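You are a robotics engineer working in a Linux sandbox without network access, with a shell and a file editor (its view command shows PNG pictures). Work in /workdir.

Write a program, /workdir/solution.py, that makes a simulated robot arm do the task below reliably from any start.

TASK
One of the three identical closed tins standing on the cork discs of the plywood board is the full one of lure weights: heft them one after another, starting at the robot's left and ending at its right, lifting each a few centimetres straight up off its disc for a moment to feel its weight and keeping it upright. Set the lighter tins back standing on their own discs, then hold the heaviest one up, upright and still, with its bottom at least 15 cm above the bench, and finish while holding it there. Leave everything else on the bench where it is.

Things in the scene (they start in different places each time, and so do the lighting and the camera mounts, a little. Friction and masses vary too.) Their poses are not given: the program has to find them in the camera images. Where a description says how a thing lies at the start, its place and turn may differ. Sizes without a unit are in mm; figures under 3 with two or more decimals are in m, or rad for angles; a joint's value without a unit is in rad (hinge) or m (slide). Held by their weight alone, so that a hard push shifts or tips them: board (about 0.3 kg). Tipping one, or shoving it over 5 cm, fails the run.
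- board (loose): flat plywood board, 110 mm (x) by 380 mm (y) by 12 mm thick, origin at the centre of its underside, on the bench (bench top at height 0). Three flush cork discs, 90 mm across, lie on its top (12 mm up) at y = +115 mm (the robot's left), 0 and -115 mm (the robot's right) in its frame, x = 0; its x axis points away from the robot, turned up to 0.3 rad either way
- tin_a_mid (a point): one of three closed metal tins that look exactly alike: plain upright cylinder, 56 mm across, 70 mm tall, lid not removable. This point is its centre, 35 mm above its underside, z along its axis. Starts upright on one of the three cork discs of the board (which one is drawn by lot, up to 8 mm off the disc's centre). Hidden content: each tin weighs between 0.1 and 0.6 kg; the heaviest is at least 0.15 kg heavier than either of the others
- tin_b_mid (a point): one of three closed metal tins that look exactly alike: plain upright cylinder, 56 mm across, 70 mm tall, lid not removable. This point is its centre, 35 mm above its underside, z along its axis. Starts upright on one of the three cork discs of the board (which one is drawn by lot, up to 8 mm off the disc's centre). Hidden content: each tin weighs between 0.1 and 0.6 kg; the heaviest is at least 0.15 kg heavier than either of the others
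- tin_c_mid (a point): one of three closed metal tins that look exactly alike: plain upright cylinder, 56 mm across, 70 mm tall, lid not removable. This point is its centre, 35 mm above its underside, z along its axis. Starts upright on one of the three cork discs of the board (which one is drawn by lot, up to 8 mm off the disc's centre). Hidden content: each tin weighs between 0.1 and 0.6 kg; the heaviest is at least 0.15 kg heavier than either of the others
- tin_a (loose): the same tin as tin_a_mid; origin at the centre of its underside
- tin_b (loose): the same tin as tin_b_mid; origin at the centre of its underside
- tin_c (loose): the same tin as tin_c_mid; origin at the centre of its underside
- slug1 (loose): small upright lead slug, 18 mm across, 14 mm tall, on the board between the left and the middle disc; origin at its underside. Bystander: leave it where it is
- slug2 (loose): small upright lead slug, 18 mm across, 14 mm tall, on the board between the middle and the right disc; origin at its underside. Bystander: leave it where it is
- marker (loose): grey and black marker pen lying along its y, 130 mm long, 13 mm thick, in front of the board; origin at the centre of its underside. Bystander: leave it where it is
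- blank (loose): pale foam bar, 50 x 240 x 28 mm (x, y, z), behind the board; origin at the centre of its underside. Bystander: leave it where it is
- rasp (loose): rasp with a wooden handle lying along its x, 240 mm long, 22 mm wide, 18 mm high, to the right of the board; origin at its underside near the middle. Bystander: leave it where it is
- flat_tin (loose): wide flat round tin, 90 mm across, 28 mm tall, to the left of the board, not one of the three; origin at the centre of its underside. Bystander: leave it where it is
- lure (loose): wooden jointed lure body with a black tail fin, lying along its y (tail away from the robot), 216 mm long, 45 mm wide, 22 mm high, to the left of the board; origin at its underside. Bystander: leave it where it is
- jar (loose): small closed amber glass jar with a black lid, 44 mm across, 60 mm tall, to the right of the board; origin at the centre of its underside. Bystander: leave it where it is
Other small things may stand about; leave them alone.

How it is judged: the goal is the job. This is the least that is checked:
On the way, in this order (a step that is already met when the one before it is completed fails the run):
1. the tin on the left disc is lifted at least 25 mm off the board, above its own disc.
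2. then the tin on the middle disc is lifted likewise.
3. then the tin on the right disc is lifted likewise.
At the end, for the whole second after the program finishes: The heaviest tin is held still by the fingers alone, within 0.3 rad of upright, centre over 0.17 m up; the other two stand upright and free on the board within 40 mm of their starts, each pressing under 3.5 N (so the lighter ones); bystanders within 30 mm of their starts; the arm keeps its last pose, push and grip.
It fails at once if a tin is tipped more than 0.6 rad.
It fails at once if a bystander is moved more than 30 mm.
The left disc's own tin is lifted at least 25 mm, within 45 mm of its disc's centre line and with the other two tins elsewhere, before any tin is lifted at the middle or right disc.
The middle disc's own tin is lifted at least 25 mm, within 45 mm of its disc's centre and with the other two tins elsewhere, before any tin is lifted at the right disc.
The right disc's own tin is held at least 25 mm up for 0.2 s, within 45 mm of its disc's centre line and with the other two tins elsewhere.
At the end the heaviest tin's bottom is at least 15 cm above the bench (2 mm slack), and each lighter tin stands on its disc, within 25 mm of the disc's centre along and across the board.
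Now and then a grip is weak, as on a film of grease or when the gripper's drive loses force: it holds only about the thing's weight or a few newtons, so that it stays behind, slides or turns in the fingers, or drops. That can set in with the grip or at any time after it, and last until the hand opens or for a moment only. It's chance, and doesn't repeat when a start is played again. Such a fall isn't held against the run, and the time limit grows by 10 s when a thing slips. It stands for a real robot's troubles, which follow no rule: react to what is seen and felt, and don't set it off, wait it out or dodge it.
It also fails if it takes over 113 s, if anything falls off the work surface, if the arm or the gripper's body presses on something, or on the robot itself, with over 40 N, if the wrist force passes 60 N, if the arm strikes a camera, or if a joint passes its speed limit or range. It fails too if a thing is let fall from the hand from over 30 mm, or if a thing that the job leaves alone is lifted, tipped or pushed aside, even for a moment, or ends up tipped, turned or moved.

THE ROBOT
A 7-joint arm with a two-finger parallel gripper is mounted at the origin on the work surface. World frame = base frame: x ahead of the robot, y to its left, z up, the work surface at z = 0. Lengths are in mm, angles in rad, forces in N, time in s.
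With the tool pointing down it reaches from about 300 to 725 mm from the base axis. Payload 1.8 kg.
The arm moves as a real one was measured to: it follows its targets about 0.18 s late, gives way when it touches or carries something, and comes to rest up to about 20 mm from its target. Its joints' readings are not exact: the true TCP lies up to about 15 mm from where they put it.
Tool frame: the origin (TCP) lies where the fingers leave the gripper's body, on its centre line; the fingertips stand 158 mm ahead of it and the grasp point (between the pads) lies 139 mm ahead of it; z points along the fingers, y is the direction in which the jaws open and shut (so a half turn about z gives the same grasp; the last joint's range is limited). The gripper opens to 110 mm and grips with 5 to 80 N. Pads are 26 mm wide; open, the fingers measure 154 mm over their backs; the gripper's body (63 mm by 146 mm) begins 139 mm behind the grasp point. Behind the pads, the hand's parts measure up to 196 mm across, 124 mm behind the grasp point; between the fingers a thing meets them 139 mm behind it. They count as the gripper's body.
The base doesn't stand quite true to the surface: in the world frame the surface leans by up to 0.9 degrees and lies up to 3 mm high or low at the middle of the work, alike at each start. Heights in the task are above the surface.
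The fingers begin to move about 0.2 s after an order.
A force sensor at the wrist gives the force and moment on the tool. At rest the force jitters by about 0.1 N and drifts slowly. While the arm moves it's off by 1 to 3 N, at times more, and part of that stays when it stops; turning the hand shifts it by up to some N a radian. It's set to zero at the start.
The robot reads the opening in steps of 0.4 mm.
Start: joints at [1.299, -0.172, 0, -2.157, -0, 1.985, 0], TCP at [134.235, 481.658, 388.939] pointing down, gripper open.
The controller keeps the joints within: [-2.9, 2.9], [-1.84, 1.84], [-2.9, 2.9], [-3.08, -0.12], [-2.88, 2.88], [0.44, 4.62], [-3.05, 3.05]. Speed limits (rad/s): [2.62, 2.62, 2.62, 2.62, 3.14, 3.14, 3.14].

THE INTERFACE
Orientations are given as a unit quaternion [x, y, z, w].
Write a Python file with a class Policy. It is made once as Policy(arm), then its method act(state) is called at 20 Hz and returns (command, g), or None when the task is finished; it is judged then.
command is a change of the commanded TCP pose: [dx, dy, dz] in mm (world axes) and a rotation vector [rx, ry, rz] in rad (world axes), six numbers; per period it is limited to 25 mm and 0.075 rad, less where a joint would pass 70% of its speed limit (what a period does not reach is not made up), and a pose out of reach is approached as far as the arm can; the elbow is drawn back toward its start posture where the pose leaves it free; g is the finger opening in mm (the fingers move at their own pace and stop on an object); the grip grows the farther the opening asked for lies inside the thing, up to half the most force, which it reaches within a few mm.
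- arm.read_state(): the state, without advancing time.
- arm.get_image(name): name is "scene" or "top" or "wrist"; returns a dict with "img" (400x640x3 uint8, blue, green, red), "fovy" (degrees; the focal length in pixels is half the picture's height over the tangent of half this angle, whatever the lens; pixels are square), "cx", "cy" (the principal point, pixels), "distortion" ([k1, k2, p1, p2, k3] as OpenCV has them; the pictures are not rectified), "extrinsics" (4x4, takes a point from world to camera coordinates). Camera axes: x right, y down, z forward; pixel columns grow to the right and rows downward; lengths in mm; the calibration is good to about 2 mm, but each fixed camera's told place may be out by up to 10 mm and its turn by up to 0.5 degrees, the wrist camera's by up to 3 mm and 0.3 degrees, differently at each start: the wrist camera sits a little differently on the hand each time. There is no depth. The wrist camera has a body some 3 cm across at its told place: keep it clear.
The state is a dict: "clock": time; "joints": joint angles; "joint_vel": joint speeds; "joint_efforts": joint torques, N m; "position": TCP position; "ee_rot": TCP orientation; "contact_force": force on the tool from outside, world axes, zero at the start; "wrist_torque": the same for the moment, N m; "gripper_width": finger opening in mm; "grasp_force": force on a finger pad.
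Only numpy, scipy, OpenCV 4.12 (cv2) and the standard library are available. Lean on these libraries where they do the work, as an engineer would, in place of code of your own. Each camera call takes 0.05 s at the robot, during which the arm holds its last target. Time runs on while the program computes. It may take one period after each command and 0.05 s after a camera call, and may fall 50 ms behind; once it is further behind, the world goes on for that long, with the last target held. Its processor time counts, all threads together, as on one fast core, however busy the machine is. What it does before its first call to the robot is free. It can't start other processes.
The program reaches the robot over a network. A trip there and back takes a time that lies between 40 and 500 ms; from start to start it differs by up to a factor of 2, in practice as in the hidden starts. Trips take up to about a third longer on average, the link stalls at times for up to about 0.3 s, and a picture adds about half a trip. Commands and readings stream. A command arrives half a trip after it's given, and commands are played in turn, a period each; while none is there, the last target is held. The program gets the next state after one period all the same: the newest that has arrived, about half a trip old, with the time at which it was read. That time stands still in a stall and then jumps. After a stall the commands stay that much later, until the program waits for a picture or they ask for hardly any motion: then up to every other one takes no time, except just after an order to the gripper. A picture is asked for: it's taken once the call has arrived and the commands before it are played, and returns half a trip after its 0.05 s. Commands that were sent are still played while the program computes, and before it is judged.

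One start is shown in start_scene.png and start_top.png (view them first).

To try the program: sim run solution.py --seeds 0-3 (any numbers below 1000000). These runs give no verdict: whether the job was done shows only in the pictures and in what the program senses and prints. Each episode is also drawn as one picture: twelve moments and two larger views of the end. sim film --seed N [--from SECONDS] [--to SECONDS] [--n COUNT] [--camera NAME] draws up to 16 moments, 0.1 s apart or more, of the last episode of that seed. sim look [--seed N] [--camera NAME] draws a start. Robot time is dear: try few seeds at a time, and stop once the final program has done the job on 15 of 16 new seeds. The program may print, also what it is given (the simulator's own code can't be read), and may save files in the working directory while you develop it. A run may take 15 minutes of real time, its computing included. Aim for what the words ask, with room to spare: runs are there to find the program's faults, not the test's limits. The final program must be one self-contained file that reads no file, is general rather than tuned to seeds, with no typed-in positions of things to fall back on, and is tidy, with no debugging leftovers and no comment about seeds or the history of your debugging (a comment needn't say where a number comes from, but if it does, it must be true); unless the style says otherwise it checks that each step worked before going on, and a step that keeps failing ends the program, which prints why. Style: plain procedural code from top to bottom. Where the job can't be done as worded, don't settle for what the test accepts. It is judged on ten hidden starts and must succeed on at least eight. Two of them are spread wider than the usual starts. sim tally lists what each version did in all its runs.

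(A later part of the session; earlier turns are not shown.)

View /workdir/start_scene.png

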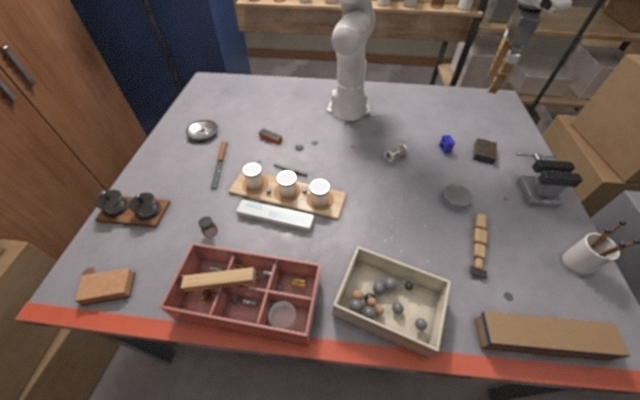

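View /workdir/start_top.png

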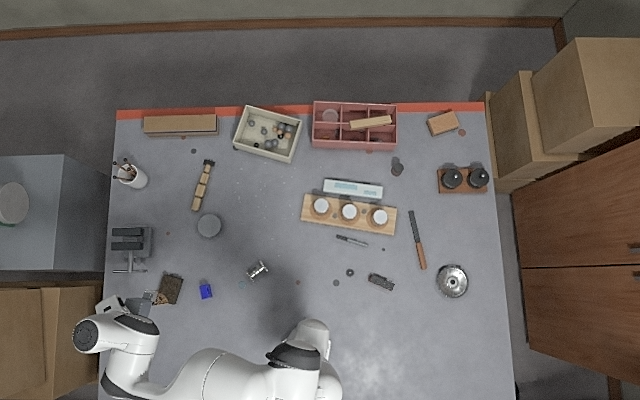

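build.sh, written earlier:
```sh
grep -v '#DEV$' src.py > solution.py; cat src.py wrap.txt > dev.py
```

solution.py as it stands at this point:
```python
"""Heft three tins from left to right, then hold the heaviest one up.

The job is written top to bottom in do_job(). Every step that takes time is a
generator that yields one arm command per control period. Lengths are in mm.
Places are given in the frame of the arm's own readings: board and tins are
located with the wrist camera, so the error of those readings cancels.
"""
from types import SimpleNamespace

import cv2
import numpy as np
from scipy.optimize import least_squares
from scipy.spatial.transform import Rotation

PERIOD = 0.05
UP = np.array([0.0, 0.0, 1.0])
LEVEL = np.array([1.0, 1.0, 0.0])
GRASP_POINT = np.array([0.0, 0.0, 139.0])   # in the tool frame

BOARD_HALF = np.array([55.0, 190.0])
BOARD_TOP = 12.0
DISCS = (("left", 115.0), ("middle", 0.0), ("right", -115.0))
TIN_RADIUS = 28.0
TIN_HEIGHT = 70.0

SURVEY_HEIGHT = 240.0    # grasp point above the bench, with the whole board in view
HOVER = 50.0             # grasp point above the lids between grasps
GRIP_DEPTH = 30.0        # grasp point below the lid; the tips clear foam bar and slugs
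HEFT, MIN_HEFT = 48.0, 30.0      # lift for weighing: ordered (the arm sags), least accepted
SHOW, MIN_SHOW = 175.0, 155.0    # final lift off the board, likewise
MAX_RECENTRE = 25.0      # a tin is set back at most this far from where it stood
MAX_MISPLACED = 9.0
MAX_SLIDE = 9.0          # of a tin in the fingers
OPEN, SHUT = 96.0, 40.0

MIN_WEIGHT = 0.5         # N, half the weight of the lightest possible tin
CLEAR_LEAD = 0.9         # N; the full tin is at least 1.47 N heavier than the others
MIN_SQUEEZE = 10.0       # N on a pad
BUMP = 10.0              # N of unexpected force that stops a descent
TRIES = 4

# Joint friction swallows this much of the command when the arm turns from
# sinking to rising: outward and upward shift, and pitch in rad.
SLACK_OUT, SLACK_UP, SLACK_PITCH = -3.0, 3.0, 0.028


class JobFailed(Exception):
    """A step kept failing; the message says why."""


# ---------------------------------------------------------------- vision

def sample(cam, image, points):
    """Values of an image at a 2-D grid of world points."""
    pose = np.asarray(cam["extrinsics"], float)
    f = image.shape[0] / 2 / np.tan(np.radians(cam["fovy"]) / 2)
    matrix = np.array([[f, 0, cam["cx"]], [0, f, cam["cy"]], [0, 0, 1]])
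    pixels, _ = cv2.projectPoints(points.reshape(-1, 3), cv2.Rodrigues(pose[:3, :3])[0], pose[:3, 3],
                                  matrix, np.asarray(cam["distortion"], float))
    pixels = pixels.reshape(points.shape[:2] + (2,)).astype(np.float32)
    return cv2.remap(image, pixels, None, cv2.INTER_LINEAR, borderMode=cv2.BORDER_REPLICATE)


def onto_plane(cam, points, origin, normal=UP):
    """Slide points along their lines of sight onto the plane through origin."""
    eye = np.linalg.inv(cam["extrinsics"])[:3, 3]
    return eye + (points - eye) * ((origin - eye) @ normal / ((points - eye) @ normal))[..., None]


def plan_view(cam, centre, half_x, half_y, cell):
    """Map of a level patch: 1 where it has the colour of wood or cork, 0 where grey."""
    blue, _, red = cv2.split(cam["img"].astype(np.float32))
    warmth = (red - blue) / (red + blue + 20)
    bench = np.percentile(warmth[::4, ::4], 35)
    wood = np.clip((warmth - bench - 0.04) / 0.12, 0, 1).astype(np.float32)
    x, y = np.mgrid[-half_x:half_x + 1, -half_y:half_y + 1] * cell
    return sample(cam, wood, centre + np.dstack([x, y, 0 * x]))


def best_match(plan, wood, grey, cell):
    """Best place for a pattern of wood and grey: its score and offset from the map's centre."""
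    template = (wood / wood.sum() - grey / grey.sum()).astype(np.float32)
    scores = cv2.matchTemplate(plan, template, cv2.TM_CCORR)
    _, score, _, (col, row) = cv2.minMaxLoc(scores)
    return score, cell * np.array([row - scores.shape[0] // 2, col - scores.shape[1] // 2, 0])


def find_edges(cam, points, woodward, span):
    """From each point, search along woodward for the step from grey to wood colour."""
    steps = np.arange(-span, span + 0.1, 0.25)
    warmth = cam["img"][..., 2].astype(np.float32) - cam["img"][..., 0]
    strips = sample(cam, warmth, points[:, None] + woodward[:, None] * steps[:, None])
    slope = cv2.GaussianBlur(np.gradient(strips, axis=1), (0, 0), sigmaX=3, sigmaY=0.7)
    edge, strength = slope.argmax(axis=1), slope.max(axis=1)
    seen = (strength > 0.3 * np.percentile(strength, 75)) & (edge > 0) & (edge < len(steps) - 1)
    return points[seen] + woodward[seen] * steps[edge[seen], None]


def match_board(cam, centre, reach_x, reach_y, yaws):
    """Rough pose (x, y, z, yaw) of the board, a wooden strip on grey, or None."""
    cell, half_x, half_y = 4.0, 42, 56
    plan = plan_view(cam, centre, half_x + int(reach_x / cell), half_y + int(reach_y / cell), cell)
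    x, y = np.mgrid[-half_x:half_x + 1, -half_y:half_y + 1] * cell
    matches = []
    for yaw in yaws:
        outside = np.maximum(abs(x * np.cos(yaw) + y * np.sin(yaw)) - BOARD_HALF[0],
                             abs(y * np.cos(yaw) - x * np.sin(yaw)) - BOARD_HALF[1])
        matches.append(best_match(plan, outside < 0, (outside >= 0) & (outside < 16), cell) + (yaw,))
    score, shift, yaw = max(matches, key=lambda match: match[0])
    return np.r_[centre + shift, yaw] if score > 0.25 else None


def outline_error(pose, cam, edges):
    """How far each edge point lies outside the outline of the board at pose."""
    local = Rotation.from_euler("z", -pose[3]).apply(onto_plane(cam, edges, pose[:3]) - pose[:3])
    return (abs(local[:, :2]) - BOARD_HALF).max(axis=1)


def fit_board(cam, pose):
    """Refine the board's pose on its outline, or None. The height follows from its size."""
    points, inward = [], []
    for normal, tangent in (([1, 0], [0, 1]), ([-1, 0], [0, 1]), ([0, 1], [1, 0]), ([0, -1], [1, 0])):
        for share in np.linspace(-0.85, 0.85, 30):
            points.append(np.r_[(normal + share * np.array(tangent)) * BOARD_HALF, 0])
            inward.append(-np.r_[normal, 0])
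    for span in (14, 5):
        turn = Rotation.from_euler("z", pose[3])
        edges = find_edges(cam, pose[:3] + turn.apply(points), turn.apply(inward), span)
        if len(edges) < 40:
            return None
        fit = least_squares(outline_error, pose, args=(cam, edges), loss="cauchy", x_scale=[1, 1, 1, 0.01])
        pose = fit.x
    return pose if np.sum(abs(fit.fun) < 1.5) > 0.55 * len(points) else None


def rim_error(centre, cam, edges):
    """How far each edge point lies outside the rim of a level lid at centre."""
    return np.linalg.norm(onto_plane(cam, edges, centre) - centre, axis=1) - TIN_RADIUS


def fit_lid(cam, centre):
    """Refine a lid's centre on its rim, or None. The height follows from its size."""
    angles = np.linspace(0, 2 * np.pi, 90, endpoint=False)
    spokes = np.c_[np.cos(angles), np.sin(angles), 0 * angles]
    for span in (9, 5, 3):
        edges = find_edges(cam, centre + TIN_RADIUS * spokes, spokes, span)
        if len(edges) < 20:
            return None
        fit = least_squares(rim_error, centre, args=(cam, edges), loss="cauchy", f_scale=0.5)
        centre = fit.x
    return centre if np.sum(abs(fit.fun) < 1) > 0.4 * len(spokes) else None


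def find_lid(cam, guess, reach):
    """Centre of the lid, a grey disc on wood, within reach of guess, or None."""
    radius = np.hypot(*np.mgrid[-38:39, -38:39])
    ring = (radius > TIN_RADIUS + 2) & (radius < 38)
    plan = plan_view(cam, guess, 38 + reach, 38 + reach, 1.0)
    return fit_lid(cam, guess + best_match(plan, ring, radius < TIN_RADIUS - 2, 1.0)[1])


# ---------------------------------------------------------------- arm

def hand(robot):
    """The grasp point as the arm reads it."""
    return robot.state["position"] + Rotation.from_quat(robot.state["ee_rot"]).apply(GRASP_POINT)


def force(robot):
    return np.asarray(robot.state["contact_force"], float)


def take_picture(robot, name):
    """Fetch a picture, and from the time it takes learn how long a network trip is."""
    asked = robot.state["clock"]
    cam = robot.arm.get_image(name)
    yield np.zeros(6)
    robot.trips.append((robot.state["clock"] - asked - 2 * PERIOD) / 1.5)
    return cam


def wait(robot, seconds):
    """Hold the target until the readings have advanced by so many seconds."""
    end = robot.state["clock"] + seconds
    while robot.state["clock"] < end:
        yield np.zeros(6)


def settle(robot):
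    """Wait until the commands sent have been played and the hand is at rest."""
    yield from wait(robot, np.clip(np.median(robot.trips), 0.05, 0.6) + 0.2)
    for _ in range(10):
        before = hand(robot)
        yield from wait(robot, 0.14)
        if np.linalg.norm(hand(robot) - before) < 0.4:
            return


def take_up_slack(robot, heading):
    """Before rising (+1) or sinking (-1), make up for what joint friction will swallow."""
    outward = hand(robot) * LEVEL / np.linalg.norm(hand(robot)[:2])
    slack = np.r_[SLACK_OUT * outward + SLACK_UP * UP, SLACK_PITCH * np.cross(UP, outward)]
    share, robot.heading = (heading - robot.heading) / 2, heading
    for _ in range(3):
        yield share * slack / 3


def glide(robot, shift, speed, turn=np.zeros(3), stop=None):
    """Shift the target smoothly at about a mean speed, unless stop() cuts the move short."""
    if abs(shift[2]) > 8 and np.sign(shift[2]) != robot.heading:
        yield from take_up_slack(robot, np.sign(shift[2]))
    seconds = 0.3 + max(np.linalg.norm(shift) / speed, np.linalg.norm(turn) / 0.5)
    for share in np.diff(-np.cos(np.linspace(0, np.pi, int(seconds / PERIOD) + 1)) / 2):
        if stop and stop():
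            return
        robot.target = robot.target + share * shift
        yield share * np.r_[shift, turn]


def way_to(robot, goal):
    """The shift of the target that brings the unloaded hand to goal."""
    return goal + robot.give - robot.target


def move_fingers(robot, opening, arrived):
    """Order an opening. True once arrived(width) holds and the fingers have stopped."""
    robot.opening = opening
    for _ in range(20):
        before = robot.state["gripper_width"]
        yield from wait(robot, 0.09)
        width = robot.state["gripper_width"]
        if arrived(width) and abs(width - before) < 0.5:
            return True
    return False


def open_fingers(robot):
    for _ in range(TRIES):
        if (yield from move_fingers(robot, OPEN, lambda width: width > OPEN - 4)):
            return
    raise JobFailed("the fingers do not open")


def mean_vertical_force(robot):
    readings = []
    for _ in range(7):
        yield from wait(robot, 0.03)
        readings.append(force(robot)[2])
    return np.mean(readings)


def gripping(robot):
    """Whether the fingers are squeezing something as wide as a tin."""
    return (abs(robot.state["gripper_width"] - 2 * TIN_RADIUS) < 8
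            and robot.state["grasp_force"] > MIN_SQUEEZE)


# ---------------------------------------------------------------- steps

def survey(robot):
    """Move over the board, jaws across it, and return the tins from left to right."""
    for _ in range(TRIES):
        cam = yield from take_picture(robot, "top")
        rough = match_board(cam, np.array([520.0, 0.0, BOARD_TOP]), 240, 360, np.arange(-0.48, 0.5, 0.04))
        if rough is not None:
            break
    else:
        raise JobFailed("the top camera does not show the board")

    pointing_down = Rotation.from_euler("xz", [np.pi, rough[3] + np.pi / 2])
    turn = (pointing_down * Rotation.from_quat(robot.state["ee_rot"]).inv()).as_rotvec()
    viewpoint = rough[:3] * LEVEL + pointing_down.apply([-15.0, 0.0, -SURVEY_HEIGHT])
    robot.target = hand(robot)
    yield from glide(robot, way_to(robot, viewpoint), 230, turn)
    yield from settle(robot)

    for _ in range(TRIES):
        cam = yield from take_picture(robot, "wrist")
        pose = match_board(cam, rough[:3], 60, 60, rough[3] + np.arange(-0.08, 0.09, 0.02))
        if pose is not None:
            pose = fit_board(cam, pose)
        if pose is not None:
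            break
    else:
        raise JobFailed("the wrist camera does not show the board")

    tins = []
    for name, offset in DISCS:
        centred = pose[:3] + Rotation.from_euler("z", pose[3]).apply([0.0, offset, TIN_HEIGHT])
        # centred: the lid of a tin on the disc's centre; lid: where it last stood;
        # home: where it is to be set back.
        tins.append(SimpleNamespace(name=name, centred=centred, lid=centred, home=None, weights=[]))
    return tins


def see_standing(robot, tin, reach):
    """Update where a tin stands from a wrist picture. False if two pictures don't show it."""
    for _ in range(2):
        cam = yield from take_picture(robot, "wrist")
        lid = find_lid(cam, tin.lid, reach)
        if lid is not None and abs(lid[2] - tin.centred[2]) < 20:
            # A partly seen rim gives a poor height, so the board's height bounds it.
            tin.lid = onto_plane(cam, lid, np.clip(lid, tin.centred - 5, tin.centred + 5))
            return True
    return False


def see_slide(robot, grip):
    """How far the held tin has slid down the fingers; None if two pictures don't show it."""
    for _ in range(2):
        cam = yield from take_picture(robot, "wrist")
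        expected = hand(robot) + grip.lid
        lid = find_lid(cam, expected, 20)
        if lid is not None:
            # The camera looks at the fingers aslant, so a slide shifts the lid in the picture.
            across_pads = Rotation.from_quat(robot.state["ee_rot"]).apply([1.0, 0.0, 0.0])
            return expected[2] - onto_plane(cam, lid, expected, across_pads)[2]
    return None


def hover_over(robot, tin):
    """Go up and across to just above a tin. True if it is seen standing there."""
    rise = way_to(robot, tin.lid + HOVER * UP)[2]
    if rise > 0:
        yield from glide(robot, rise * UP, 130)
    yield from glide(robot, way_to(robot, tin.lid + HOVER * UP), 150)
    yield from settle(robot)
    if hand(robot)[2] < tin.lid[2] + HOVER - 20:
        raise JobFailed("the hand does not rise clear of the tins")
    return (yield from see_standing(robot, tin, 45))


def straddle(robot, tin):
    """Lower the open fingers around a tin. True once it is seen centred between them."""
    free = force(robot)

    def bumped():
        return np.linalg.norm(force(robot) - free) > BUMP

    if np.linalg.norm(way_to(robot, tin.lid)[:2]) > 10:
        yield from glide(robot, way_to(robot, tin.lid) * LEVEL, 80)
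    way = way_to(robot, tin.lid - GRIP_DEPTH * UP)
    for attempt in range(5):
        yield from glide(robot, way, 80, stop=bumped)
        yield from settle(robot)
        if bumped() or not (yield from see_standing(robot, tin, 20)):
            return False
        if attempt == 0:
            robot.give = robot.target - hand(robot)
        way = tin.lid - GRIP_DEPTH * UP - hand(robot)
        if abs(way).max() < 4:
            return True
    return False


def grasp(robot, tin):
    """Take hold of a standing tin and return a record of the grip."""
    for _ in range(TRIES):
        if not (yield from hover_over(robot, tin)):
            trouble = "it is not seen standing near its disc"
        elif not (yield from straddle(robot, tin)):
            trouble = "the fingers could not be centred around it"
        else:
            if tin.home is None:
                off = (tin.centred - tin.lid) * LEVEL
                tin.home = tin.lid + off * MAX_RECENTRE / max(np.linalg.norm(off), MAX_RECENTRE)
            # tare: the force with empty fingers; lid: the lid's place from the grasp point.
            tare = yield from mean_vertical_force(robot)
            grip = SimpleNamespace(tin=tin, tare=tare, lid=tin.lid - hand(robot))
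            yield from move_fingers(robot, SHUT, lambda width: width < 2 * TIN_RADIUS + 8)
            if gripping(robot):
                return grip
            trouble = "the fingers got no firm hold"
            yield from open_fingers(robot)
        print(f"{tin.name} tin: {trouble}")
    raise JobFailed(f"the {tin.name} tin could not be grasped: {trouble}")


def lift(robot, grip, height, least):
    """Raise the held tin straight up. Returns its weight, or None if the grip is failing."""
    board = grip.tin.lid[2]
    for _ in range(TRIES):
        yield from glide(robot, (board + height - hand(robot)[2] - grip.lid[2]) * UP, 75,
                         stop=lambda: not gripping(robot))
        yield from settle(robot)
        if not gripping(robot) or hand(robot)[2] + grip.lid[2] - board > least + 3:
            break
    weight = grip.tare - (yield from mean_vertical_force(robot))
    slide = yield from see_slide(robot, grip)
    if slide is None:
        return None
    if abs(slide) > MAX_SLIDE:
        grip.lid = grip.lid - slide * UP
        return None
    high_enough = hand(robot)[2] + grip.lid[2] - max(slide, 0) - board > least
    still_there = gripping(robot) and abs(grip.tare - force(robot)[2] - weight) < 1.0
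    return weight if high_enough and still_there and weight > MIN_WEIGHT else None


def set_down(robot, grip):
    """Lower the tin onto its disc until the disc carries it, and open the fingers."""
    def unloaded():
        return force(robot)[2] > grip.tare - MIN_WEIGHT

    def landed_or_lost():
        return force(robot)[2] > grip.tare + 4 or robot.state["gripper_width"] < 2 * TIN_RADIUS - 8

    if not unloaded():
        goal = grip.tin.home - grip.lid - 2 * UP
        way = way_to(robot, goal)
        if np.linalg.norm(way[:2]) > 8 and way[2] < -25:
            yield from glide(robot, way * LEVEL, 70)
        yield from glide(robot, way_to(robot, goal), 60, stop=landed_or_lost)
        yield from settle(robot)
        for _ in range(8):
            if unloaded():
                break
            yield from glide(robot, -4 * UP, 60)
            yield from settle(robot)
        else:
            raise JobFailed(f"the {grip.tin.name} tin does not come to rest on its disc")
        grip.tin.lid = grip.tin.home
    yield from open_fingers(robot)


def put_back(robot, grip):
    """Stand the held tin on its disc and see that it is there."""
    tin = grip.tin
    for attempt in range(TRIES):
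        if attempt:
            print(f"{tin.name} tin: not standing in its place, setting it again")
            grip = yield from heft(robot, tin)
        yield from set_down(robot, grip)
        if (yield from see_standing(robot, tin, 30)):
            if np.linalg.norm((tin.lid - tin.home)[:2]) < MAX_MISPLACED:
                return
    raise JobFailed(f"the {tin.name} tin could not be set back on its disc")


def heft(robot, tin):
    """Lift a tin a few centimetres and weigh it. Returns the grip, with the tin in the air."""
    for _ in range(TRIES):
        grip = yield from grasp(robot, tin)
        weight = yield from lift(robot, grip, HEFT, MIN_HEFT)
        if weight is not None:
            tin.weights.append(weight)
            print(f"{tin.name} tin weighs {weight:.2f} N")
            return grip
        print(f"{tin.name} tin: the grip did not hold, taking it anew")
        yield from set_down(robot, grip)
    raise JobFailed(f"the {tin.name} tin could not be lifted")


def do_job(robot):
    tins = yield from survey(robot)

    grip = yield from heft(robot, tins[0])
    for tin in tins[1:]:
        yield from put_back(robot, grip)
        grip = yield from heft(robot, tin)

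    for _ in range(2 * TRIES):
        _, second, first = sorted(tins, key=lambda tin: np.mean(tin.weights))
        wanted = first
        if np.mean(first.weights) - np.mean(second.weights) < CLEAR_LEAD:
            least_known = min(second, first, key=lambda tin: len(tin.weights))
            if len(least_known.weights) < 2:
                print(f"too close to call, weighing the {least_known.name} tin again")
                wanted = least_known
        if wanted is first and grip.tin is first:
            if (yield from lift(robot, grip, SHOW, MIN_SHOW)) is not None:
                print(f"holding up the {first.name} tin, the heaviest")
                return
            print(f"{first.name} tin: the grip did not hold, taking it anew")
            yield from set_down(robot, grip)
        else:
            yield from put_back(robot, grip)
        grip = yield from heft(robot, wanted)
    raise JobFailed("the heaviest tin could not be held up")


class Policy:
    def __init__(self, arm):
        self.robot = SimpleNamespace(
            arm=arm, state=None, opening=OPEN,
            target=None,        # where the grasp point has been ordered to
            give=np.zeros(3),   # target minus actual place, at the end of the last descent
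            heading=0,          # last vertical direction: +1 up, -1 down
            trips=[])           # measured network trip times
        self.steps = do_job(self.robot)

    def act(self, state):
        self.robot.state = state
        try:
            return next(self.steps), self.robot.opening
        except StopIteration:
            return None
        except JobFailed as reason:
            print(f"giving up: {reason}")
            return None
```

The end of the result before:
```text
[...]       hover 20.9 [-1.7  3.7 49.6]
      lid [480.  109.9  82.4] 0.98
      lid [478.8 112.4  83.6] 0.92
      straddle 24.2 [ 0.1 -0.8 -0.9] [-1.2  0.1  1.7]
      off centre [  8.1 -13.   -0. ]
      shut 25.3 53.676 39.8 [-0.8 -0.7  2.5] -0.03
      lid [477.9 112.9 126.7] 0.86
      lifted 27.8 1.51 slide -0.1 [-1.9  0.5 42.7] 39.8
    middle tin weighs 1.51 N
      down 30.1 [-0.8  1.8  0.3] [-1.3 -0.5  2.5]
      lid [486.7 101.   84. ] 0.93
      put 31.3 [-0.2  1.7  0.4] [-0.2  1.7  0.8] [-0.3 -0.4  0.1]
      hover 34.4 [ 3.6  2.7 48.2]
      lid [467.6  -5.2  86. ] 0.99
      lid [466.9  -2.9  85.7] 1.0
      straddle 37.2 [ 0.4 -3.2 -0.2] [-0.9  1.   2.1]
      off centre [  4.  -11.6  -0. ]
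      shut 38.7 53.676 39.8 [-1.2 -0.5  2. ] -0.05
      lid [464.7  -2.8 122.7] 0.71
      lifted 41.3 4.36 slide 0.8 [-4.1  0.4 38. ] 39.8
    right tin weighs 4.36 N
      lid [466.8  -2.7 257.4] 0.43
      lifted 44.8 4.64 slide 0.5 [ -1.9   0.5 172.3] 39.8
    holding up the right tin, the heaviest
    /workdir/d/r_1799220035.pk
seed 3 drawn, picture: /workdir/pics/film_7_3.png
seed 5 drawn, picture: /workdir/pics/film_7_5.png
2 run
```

```bash
cd /workdir; python3 - <<'E'
import pickle,glob
from solution import *
np.set_printoptions(precision=1,suppress=True)
out=[]
for f in sorted(glob.glob('d/r_*'))[2:]:
    L,I=pickle.load(open(f,'rb'))
    F=np.array([np.linalg.norm(l['contact_force']) for l in L]); print(f)
    for k in np.where(F>6.5)[0]:
        l=L[k]; print(round(l['clock'],2),l['contact_force'],l['gripper_width'],round(l['grasp_force'],1),hand(SimpleNamespace(state=l)))
    H=[i for i in I if i['st']['gripper_width']<70]
    out.append(np.hstack([cv2.resize(i['img'][170:340,260:430],None,fx=2.4,fy=2.4,interpolation=cv2.INTER_CUBIC) for i in (H[0],H[1],H[2],H[-1])]))
cv2.imwrite('m.png',np.vstack(out))
E
```

View /workdir/m.png

```text
d/r_1799220035.pk
29.7 [-2.5 -0.3  6. ] 53.676 39.9 [485.  100.1  53. ]
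29.81 [-2.9 -0.2  6.4] 53.676 39.8 [486.1 100.3  52.9]
d/r_1799220046.pk
28.49 [-5.7  2.7 14.3] 53.676 39.9 [ 580.6 -151.7   60.6]
```

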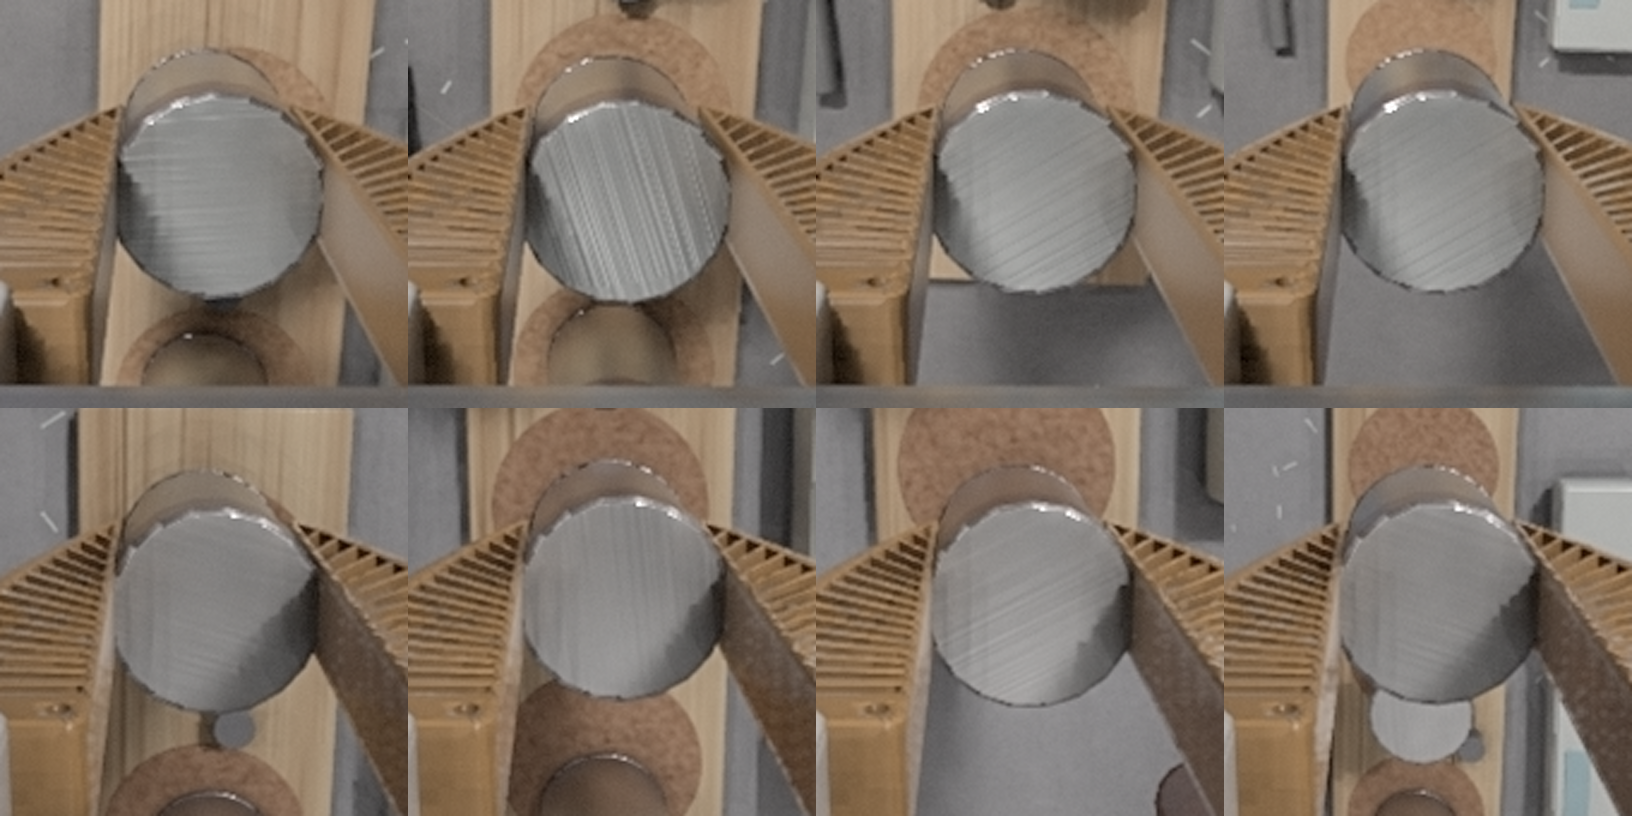

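```bash
cd /workdir; python3 - <<'E'
s=open('src.py').read()
def rep(a,b):
    global s
    assert s.count(a)==1,a
    s=s.replace(a,b)
def between(a,b,new):
    global s
    i=s.index(a); j=s.index(b,i); s=s[:i]+new+s[j:]
between("def onto_plane","def plan_view",'''def onto_level(cam, points, height):
    """Slide points along their lines of sight onto a level plane."""
    eye = np.linalg.inv(cam["extrinsics"])[:3, 3]
    return eye + (points - eye) * (height - eye[2]) / (points[..., 2:] - eye[2])


''')
rep("onto_plane(cam, edges, pose[:3])","onto_level(cam, edges, pose[2])")
rep("onto_plane(cam, edges, centre)","onto_level(cam, edges, centre[2])")
rep("onto_plane(cam, lid, np.clip(lid, tin.centred - 5, tin.centred + 5))","onto_level(cam, lid, np.clip(lid[2], tin.centred[2] - 5, tin.centred[2] + 5))")
rep('''    angles = np.linspace(0, 2 * np.pi, 90, endpoint=False)
    spokes = np.c_[np.cos(angles), np.sin(angles), 0 * angles]
''','')
s=s.replace("spokes","SPOKES")
rep('''GRASP_POINT = np.array([0.0, 0.0, 139.0])   # in the tool frame
''','''GRASP_POINT = np.array([0.0, 0.0, 139.0])   # in the tool frame
SPOKES = np.array([[np.cos(a), np.sin(a), 0.0] for a in np.radians(np.arange(0, 360, 5))])
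''')
rep('''

# ---------------------------------------------------------------- arm
''','''

def find_slide(cam, expected, jaw_axis):
    """How far below expected the lid between the shut fingers is, or None.

    A lifted lid is seen against all sorts of things, so any contrast at its rim counts.
    """
    slides, sideways = np.mgrid[-12:52:1.5, -6:6.1:1.2].reshape(2, -1)
    centres = expected - slides[:, None] * UP + sideways[:, None] * jaw_axis
    image = cam["img"].astype(np.float32)
    inner, outer = (sample(cam, image, centres[:, None] + radius * SPOKES)
                    for radius in (TIN_RADIUS - 1.5, TIN_RADIUS + 0.7))
    scores = np.minimum(np.linalg.norm(outer - inner, axis=2) / 25, 1).mean(axis=1)
    print("  slide", slides[scores.argmax()], sideways[scores.argmax()].round(1), scores.max().round(2), scores[abs(slides - slides[scores.argmax()]) > 8].max().round(2)) #DEV
    return slides[scores.argmax()] if scores.max() > 0.7 else None


# ---------------------------------------------------------------- arm
''')
between("        expected = hand(robot) + grip.lid","    return None",'''        jaw_axis = Rotation.from_quat(robot.state["ee_rot"]).apply([0.0, 1.0, 0.0])
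        slide = find_slide(cam, hand(robot) + grip.lid, jaw_axis)
        if slide is not None:
            return slide
''')
open('src.py','w').write(s)
E
python3 - <<'E'
import pickle,glob,time
from src import *
np.set_printoptions(precision=1,suppress=True)
for f in sorted(glob.glob('d/r_*'))[1:]:
    L,I=pickle.load(open(f,'rb')); print(f)
    for a,b in zip(I,I[1:]):
        if b['st']['gripper_width']<70:
            if a['st']['gripper_width']>70:
                h=hand(SimpleNamespace(state=a['st'])); lid=find_lid(a,h+30*UP,20)-h
            t=time.process_time()
            find_slide(b,hand(SimpleNamespace(state=b['st']))+lid,Rotation.from_quat(b['st']['ee_rot']).apply([0,1,0]))
print(time.process_time()-t)
print('hover views, lid 50 below the grasp point')
for b in I[2:]:
    h=hand(SimpleNamespace(state=b['st']))
    if b['st']['gripper_width']>70 and h[2]>100: find_slide(b,h+30*UP,Rotation.from_quat(b['st']['ee_rot']).apply([0,1,0]))
E
```

```text
d/r_1799219755.pk
  lid [526.3  49.4  83.5] 0.96
  slide -1.5 0.0 0.91 0.8
  lid [494.3 -64.6  86. ] 0.94
  slide 1.5 -1.2 0.97 0.75
  lid [ 470.6 -170.3   85.8] 1.0
  slide 1.5 -1.2 0.95 0.73
  lid [492.3 -64.4  85.8] 0.96
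  slide 4.5 -1.2 0.96 0.74
  slide 7.5 0.0 0.94 0.81
d/r_1799220035.pk
  lid [486.9 244.6  83.1] 1.0
  slide 0.0 4.8 0.97 0.76
  lid [478.8 112.3  83.5] 0.93
  slide 0.0 0.0 0.96 0.82
  lid [466.9  -3.   85.7] 1.0
  slide 0.0 2.4 0.98 0.75
  slide 1.5 2.4 0.93 0.74
d/r_1799220046.pk
  lid [574.2   0.9  89.7] 0.99
  slide -1.5 1.2 0.95 0.7
  lid [ 584.4 -145.2   90.2] 0.96
  slide 1.5 1.2 0.98 0.77
  lid [ 587.4 -279.1   90.4] 0.75
  slide -4.5 0.0 0.98 0.75
  lid [573.7 -23.8  89.7] 0.92
  slide 4.5 1.2 0.96 0.83
  slide 0.0 0.0 0.96 0.69
0.013239960000000162
hover views, lid 50 below the grasp point
  slide -12.0 4.8 0.64 0.58
  slide -7.5 3.6 0.56 0.56
  slide 39.0 4.8 0.76 0.67
  slide 51.0 -1.2 0.66 0.63
```

```bash
cd /workdir; python3 - <<'E'
s=open('src.py').read()
def rep(a,b):
    global s
    assert s.count(a)==1,a
    s=s.replace(a,b)
def between(a,b,new):
    global s
    i=s.index(a); j=s.index(b,i); s=s[:i]+new+s[j:]
rep("the shut fingers is, or None.","the shut fingers is.")
rep("slides[scores.argmax()] if scores.max() > 0.7 else None","slides[scores.argmax()]")
rep("np.mgrid[-12:52:1.5, -6:6.1:1.2]","np.mgrid[-9:52:1.5, -6:6.1:1.0]")
between("def see_slide","def hover_over","")
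rep("MAX_SLIDE = 9.0 ","MAX_SLIDE = 12.0")
rep('''MAX_RECENTRE = 25.0      # a tin is set back at most this far from where it stood
MAX_MISPLACED = 9.0
''','''MAX_MISPLACED = 8.0      # of a tin that has been set back
''')
rep('''TRIES = 4
''','''SAG = 2.2                # mm that the arm gives way for each newton it carries
TRIES = 4
''')
between("            if tin.home is None:","            # tare",'''            if tin.home is None:
                tin.home = choose_home(tin)
''')
rep('''def grasp(''','''def choose_home(tin):
    """Where to set a tin back: its disc's centre, or part way if it stood far from that."""
    way = (tin.centred - tin.lid) * LEVEL
    distance = np.linalg.norm(way)
    print("  off centre", way) #DEV
    return tin.lid + way * min(1.0, 0.5 + 9 / max(distance, 1))


def grasp(''')
between("def lift(","def put_back",'''def lift(robot, grip, spot, height, least):
    """Raise the held tin over spot. Returns its weight, or None if the grip is failing."""
    way = way_to(robot, spot + height * UP - grip.lid)
    for _ in range(TRIES):
        yield from glide(robot, way, 75, stop=lambda: not gripping(robot))
        yield from settle(robot)
        weight = grip.tare - (yield from mean_vertical_force(robot))
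        if weight < MIN_WEIGHT:
            print("  no weight", round(robot.state["clock"], 1), weight, robot.state["gripper_width"], robot.state["grasp_force"]) #DEV
            return None
        cam = yield from take_picture(robot, "wrist")
        jaw_axis = Rotation.from_quat(robot.state["ee_rot"]).apply([0.0, 1.0, 0.0])
        slide = find_slide(cam, hand(robot) + grip.lid, jaw_axis)
        print("  lifted", round(robot.state["clock"], 1), round(weight, 2), hand(robot) + grip.lid - grip.tin.lid, round(robot.state["grasp_force"], 1)) #DEV
        if slide > MAX_SLIDE:
            grip.lid = grip.lid - slide * UP
            return None
        if not gripping(robot) or abs(load(robot, grip) - weight) > 0.8:
            return None
        raised = (hand(robot) + grip.lid - spot)[2] - max(slide, 0)
        if raised > least:
            return weight
        way = (least + 10 - raised) * UP
    return None


def set_down(robot, grip):
    """Lower the tin onto its disc until the disc carries it, and open the fingers."""
    def landed_or_lost():
        return load(robot, grip) < -4 or robot.state["gripper_width"] < 2 * TIN_RADIUS - 8

    if load(robot, grip) > MIN_WEIGHT:
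        goal = grip.tin.home - grip.lid - 2 * UP
        last_bit = (SAG * load(robot, grip) + 6) * UP
        way = way_to(robot, goal)
        if np.linalg.norm(way[:2]) > 8 and way[2] < -25:
            yield from glide(robot, way * LEVEL, 70)
        yield from glide(robot, way_to(robot, goal + last_bit), 100, stop=landed_or_lost)
        yield from glide(robot, way_to(robot, goal), 25, stop=landed_or_lost)
        yield from settle(robot)
        for _ in range(8):
            print("  down", round(robot.state["clock"], 1), hand(robot) + grip.lid - grip.tin.home, force(robot)) #DEV
            if load(robot, grip) < MIN_WEIGHT:
                break
            yield from glide(robot, -4 * UP, 60)
            yield from settle(robot)
        else:
            raise JobFailed(f"the {grip.tin.name} tin does not come to rest on its disc")
        grip.tin.lid = grip.tin.home
    yield from open_fingers(robot)


''')
rep('''def gripping(''','''def load(robot, grip):
    """The weight that hangs in the fingers; negative when they press down."""
    return grip.tare - force(robot)[2]


def gripping(''')
rep("lift(robot, grip, HEFT, MIN_HEFT)","lift(robot, grip, tin.lid, HEFT, MIN_HEFT)")
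rep("lift(robot, grip, SHOW, MIN_SHOW)","lift(robot, grip, first.home, SHOW, MIN_SHOW)")
rep("SHOW, MIN_SHOW = 175.0, 155.0","SHOW, MIN_SHOW = 185.0, 155.0")
open('src.py','w').write(s)
E
sh build.sh; sim run dev.py --seeds 6-9
```

```text
seed 6: ran (59.14 s)
  peaks (forces smoothed over 0.04 s; joint_speed as a share of its limit): {'wrist_N': 7.16, 'joint_speed': 0.25}
  printed:
    board 0.5 [548.  -8.  12.] -0.08
    board 0.51 [560. -16.  12.] -0.08
    fit [557.5 -15.6  18.3  -0.1] 0.925
      hover 6.9 [-1.5 -2.4 46. ]
      lid [563.7 132.5  88.1] 1.0
      lid [563.2 134.5  87.5] 1.0
      straddle 10.2 [ 1.5 -2.2 -1.6] [-1.   0.2  2.2]
      off centre [  3.8 -35.5   0. ]
      shut 11.4 53.676 39.8 [-1.8  0.   1.9] 0.34
      slide 0.0 1.0 0.95 0.79
      lifted 14.0 4.87 [-3.6  1.3 37. ] 39.8
    left tin weighs 4.87 N
      down 17.0 [-3.1  3.   0.4] [-2.1  0.1  1.6]
      lid [565.1 110.5  87.8] 0.94
      put 18.3 [-1.   2.7  0.3] [-1.9 11.5 -0.5] [-0.8  0.3  0.1]
      hover 21.1 [ 3.9  2.2 48. ]
      lid [557.8 -13.5  89.1] 0.97
      lid [557.4 -11.3  88.8] 0.97
      straddle 23.9 [ 0.1 -0.3  0. ] [-0.7 -1.7  2.5]
      off centre [ 0.1 -4.3 -0. ]
      shut 25.0 53.676 39.8 [-1.3 -0.   1.9] 0.19
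      slide -1.5 1.0 0.94 0.67
      lifted 27.4 1.24 [-1.3  1.6 43. ] 39.8
    middle tin weighs 1.24 N
      down 29.5 [-0.3  1.2  0.1] [-1.2  0.2  0.8]
      lid [558.  -14.6  89. ] 0.94
      put 30.6 [0.5 1.  0.3] [0.5 1.  0.7] [-0.9  0.3  0.2]
      hover 33.3 [-4.5  0.  51. ]
      lid [ 540.5 -118.8   91. ] 0.94
      lid [ 540.5 -116.6   90.2] 1.0
      straddle 36.4 [ 0.  -3.3  1. ] [-0.8 -0.7  2.3]
      off centre [  7.4 -13.6  -0. ]
      shut 37.8 53.676 39.8 [-1.2  0.1  0.8] 0.15
      slide -3.0 2.0 0.94 0.79
      lifted 40.1 2.68 [-1.6  1.9 41. ] 39.8
    right tin weighs 2.68 N
      down 42.8 [-0.8  1.4  0.4] [-1.6  0.4  1. ]
      lid [ 548.2 -129.    90.5] 1.0
      put 44.0 [0.2 1.2 0.3] [0.2 1.2 2.2] [-0.6  0.3  0.2]
      hover 47.8 [-4.9  1.1 50.6]
      lid [566.  108.4  87.8] 0.97
      lid [565.2 110.3  87.6] 0.94
      straddle 50.7 [ 0.5 -0.3  0.3] [-0.5 -2.3  2.3]
      shut 51.7 53.676 39.7 [-1.8  0.5  2.3] 0.12
      slide 3.0 1.0 0.96 0.73
      lifted 54.2 4.02 [-2.6 -2.7 37.5] 39.7
    left tin weighs 4.02 N
      slide 0.0 1.0 0.94 0.7
      lifted 57.7 4.66 [  0.4  -5.6 171.9] 39.7
    holding up the left tin, the heaviest
    /workdir/d/r_1799220177.pk
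seed 7: ran (59.52 s)
  peaks (forces smoothed over 0.04 s; joint_speed as a share of its limit): {'wrist_N': 7.02, 'joint_speed': 0.23}
  printed:
    board 0.56 [508.  28.  12.] -0.16
    board 0.6 [520.  16.  12.] -0.16
    fit [519.6  18.9  15.9  -0.2] 0.875
      hover 7.2 [-2.8 -2.5 46.2]
      lid [553.  170.3  87.1] 1.0
      lid [552.7 172.5  86.7] 0.96
      straddle 10.6 [ 2.1 -3.5 -1.7] [-1.7  1.3  2.1]
      off centre [-13.6 -40.2  -0. ]
      shut 11.8 53.676 39.8 [-1.1 -0.4  2. ] -0.01
      slide -3.0 2.0 0.98 0.71
      lifted 14.2 5.34 [-4.   0.2 35.8] 39.8
    left tin weighs 5.34 N
      down 17.1 [-4.   1.6  0.4] [-2.3 -0.5  1.6]
      lid [540.3 145.1  86.7] 0.93
      put 18.4 [-2.7  1.3 -0. ] [ 1.2 12.9  0.8] [-0.4  0.1 -0.1]
      hover 21.2 [-0.5  2.8 49.4]
      lid [510.4  27.5  86.3] 0.97
      lid [509.6  30.4  86.9] 0.93
      straddle 24.5 [-0.1 -1.  -0.9] [-0.8 -0.6  2.3]
      off centre [ 10.  -11.4  -0. ]
      shut 25.6 53.676 39.8 [-0.8 -0.1  0.8] -0.23
      slide -1.5 0.0 0.96 0.71
      lifted 27.9 2.11 [-2.   1.1 42. ] 39.8
    middle tin weighs 2.11 N
      down 30.5 [-1.1  1.3  0.4] [-1.4  0.3  1.1]
      lid [517.5  20.4  87.1] 0.93
      put 31.8 [-2.1  1.4  0.2] [-2.1  1.4  1.2] [-0.1  0.   0.2]
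      hover 34.5 [ 5.7 -0.1 48. ]
      lid [493.8 -89.2  86.9] 1.0
      lid [493.5 -86.8  86.9] 1.0
      straddle 37.2 [ 0.5 -2.3  0.1] [-1.  -0.7  2.2]
      off centre [ 6.6 -7.6 -0. ]
      shut 38.3 53.676 39.8 [-0.6  0.1  0.6] -0.03
      slide -3.0 0.0 0.98 0.71
      lifted 40.7 1.41 [-1.4  1.6 43.2] 39.8
    right tin weighs 1.41 N
      down 43.2 [-0.4  1.1  0.3] [-1.  -0.   0.7]
      lid [499.8 -93.5  86.6] 1.0
      put 44.5 [-0.3  0.9 -0.3] [-0.3  0.9  0.7] [-0.3 -0.2  0. ]
      hover 48.3 [-4.8  0.9 50.4]
      lid [541.3 143.3  87.8] 0.94
      lid [540.2 145.   86.5] 0.92
      straddle 51.1 [0.6 0.2 1.1] [-0.5 -2.6  2.3]
      shut 52.1 53.676 39.7 [-1.1 -0.2  2.2] 0.12
      slide 3.0 1.0 0.97 0.74
      lifted 54.5 5.39 [-3.1 -3.  36.1] 39.7
    left tin weighs 5.39 N
      slide 1.5 1.0 0.96 0.72
      lifted 58.0 5.55 [  1.9  -4.3 171. ] 39.7
    holding up the left tin, the heaviest
    /workdir/d/r_1799220177.pk
seed 8: ran (62.2 s)
  peaks (forces smoothed over 0.04 s; joint_speed as a share of its limit): {'wrist_N': 7.19, 'joint_speed': 0.29}
  printed:
    board 0.54 [496.   8.  12.] 0.16
    board 0.58 [504.   4.  12.] 0.16
    fit [504.8  -0.3  15.9   0.2] 0.8333333333333334
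      hover 7.1 [ 1.  -2.8 47.6]
      lid [476.3 142.9  85.2] 1.0
      lid [475.  145.   85.1] 0.96
      straddle 10.5 [ 2.1 -4.1 -2. ] [-0.9  2.   2.1]
      lid [474.9 145.4  85.5] 0.94
      straddle 11.8 [ 0.9 -0.1 -2.4] [-0.9  2.   2.1]
      off centre [ 11.3 -32.2   0. ]
      shut 12.9 53.676 39.8 [ 1.6 -0.5  0.3] -0.39
      slide 0.0 0.0 0.95 0.77
      lifted 15.5 4.94 [-4.1 -0.9 37. ] 39.8
    left tin weighs 4.94 N
      down 18.4 [-3.6  1.3  0.6] [-0.3 -1.1  2.1]
      lid [479.5 121.9  85.6] 0.93
      put 19.7 [-4.   1.1  0.1] [-6.7  8.7 -0.3] [ 1.5 -0.5 -0.1]
      hover 22.6 [-4.   3.1 49.1]
      lid [497.6   5.1  86.7] 0.99
      lid [496.6   7.3  87. ] 0.94
      straddle 25.5 [ 0.4 -1.1 -0.3] [-0.3  0.8  2.1]
      off centre [ 8.2 -7.6 -0. ]
      shut 26.6 53.676 39.8 [ 1.5 -0.4  0.5] -0.1
      slide 0.0 -1.0 0.95 0.72
      lifted 29.1 1.53 [-1.6  1.  43.2] 39.8
    middle tin weighs 1.53 N
      down 31.6 [-0.5  1.1  0.3] [ 1.  -0.6  0.8]
      lid [503.5   0.5  87.1] 0.93
      put 32.8 [-1.3  0.8  0.1] [-1.3  0.8  1.2] [ 1.5 -0.7 -0.2]
      hover 35.7 [-4.3  0.9 49.8]
      lid [ 520.  -124.5   89.9] 0.92
      lid [ 519.7 -123.    88.5] 0.79
      straddle 38.8 [ 0.  -1.7  1. ] [0.  1.  2.5]
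      off centre [ 3.7  9.2 -0. ]
      shut 40.0 53.676 39.8 [ 1.1 -0.6  0.5] -0.04
      slide 0.0 -2.0 0.95 0.65
      lifted 42.5 2.48 [-1.3  1.7 42.1] 39.8
    right tin weighs 2.48 N
      down 45.1 [-0.9  0.3  0. ] [ 1.2 -0.3  0.6]
      lid [ 521.4 -113.7   88.8] 1.0
      put 46.2 [-2.   0.1  0.3] [-2.   0.1  2.9] [ 1.7 -0.6 -0.1]
      hover 50.3 [ 1.7 -0.5 49.4]
      lid [480.9 119.6  85.9] 0.94
      lid [479.5 121.6  85.4] 0.93
      straddle 53.3 [ 1.4 -0.1  0.5] [-0.  -0.8  2.4]
      shut 54.3 53.676 39.8 [ 1.  -0.9  1.6] -0.15
      slide 1.5 0.0 0.97 0.74
      lifted 57.1 4.97 [-3.6 -2.  37.4] 39.8
    left tin weighs 4.97 N
      slide 1.5 0.0 0.94 0.71
      lifted 60.7 4.94 [  2.5  -2.1 171.9] 39.8
    holding up the left tin, the heaviest
    /workdir/d/r_1799220182.pk
seed 9: ran (45.84 s)
  peaks (forces smoothed over 0.04 s; joint_speed as a share of its limit): {'wrist_N': 5.31, 'joint_speed': 0.29}
  printed:
    board 0.48 [584. -28.  12.] 0.16
    board 0.49 [584. -40.  12.] 0.16
    fit [584.4 -43.2  18.4   0.2] 0.8333333333333334
      hover 7.7 [ 0.2  3.3 47.5]
      lid [566.7  99.3  87.4] 0.99
      lid [566.1 101.5  87.3] 1.0
      straddle 10.9 [ 0.7 -0.3 -2.2] [-0.1 -2.   2.3]
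      off centre [  0.2 -31.1   0. ]
      shut 11.9 53.676 39.8 [-0.6  0.6  1.4] -0.24
      slide 0.0 3.0 0.95 0.72
      lifted 14.4 1.52 [-1.3  1.1 43.5] 39.8
    left tin weighs 1.52 N
      down 17.1 [-0.3  0.6  0.4] [-0.5  0.4  0.5]
      lid [567.7  77.5  87.7] 0.92
      put 18.2 [1.4 0.5 0.3] [ 1.3  7.1 -0.7] [-0.2  0.5  0.2]
      hover 21.7 [-4.3  0.6 50.4]
      lid [577.2 -37.8  90.4] 0.9
      lid [576.6 -35.7  90.1] 0.93
      straddle 24.3 [ 1.  -2.5  0.3] [-0.5 -1.5  2.3]
      off centre [ 7.8 -7.5 -0. ]
      shut 25.4 53.676 39.8 [-0.4  0.6 -0. ] -0.2
      slide -1.5 1.0 0.91 0.73
      lifted 27.9 2.39 [-1.9  1.6 40.5] 39.8
    middle tin weighs 2.39 N
      down 30.3 [-1.1  1.1  0.2] [-0.9  0.6  0.4]
      lid [585.  -42.1  90.4] 1.0
      put 31.4 [0.6 1.1 0.3] [0.6 1.1 2. ] [-0.2  0.7 -0.1]
      hover 34.2 [-4.8 -0.9 50.3]
      lid [ 596.4 -179.7   90.3] 0.71
      lid [ 596.  -178.6   89. ] 0.69
      straddle 37.6 [ 0.5 -1.7  2.5] [-0.6 -0.9  1.1]
      off centre [ 6.5 21.8 -0. ]
      shut 38.7 53.676 39.9 [-0.4  0.6  0.2] -0.13
      slide -1.5 2.0 0.94 0.72
      lifted 41.0 4.44 [-2.2  2.2 35.9] 39.9
    right tin weighs 4.44 N
      slide -1.5 3.0 0.94 0.7
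      lifted 44.4 4.87 [  4.7  19.3 170.8] 39.9
    holding up the right tin, the heaviest
    /workdir/d/r_1799220165.pk
seed 6 drawn, picture: /workdir/pics/film_11_6.png
seed 7 drawn, picture: /workdir/pics/film_11_7.png
seed 8 drawn, picture: /workdir/pics/film_11_8.png
seed 9 drawn, picture: /workdir/pics/film_11_9.png
4 run
```

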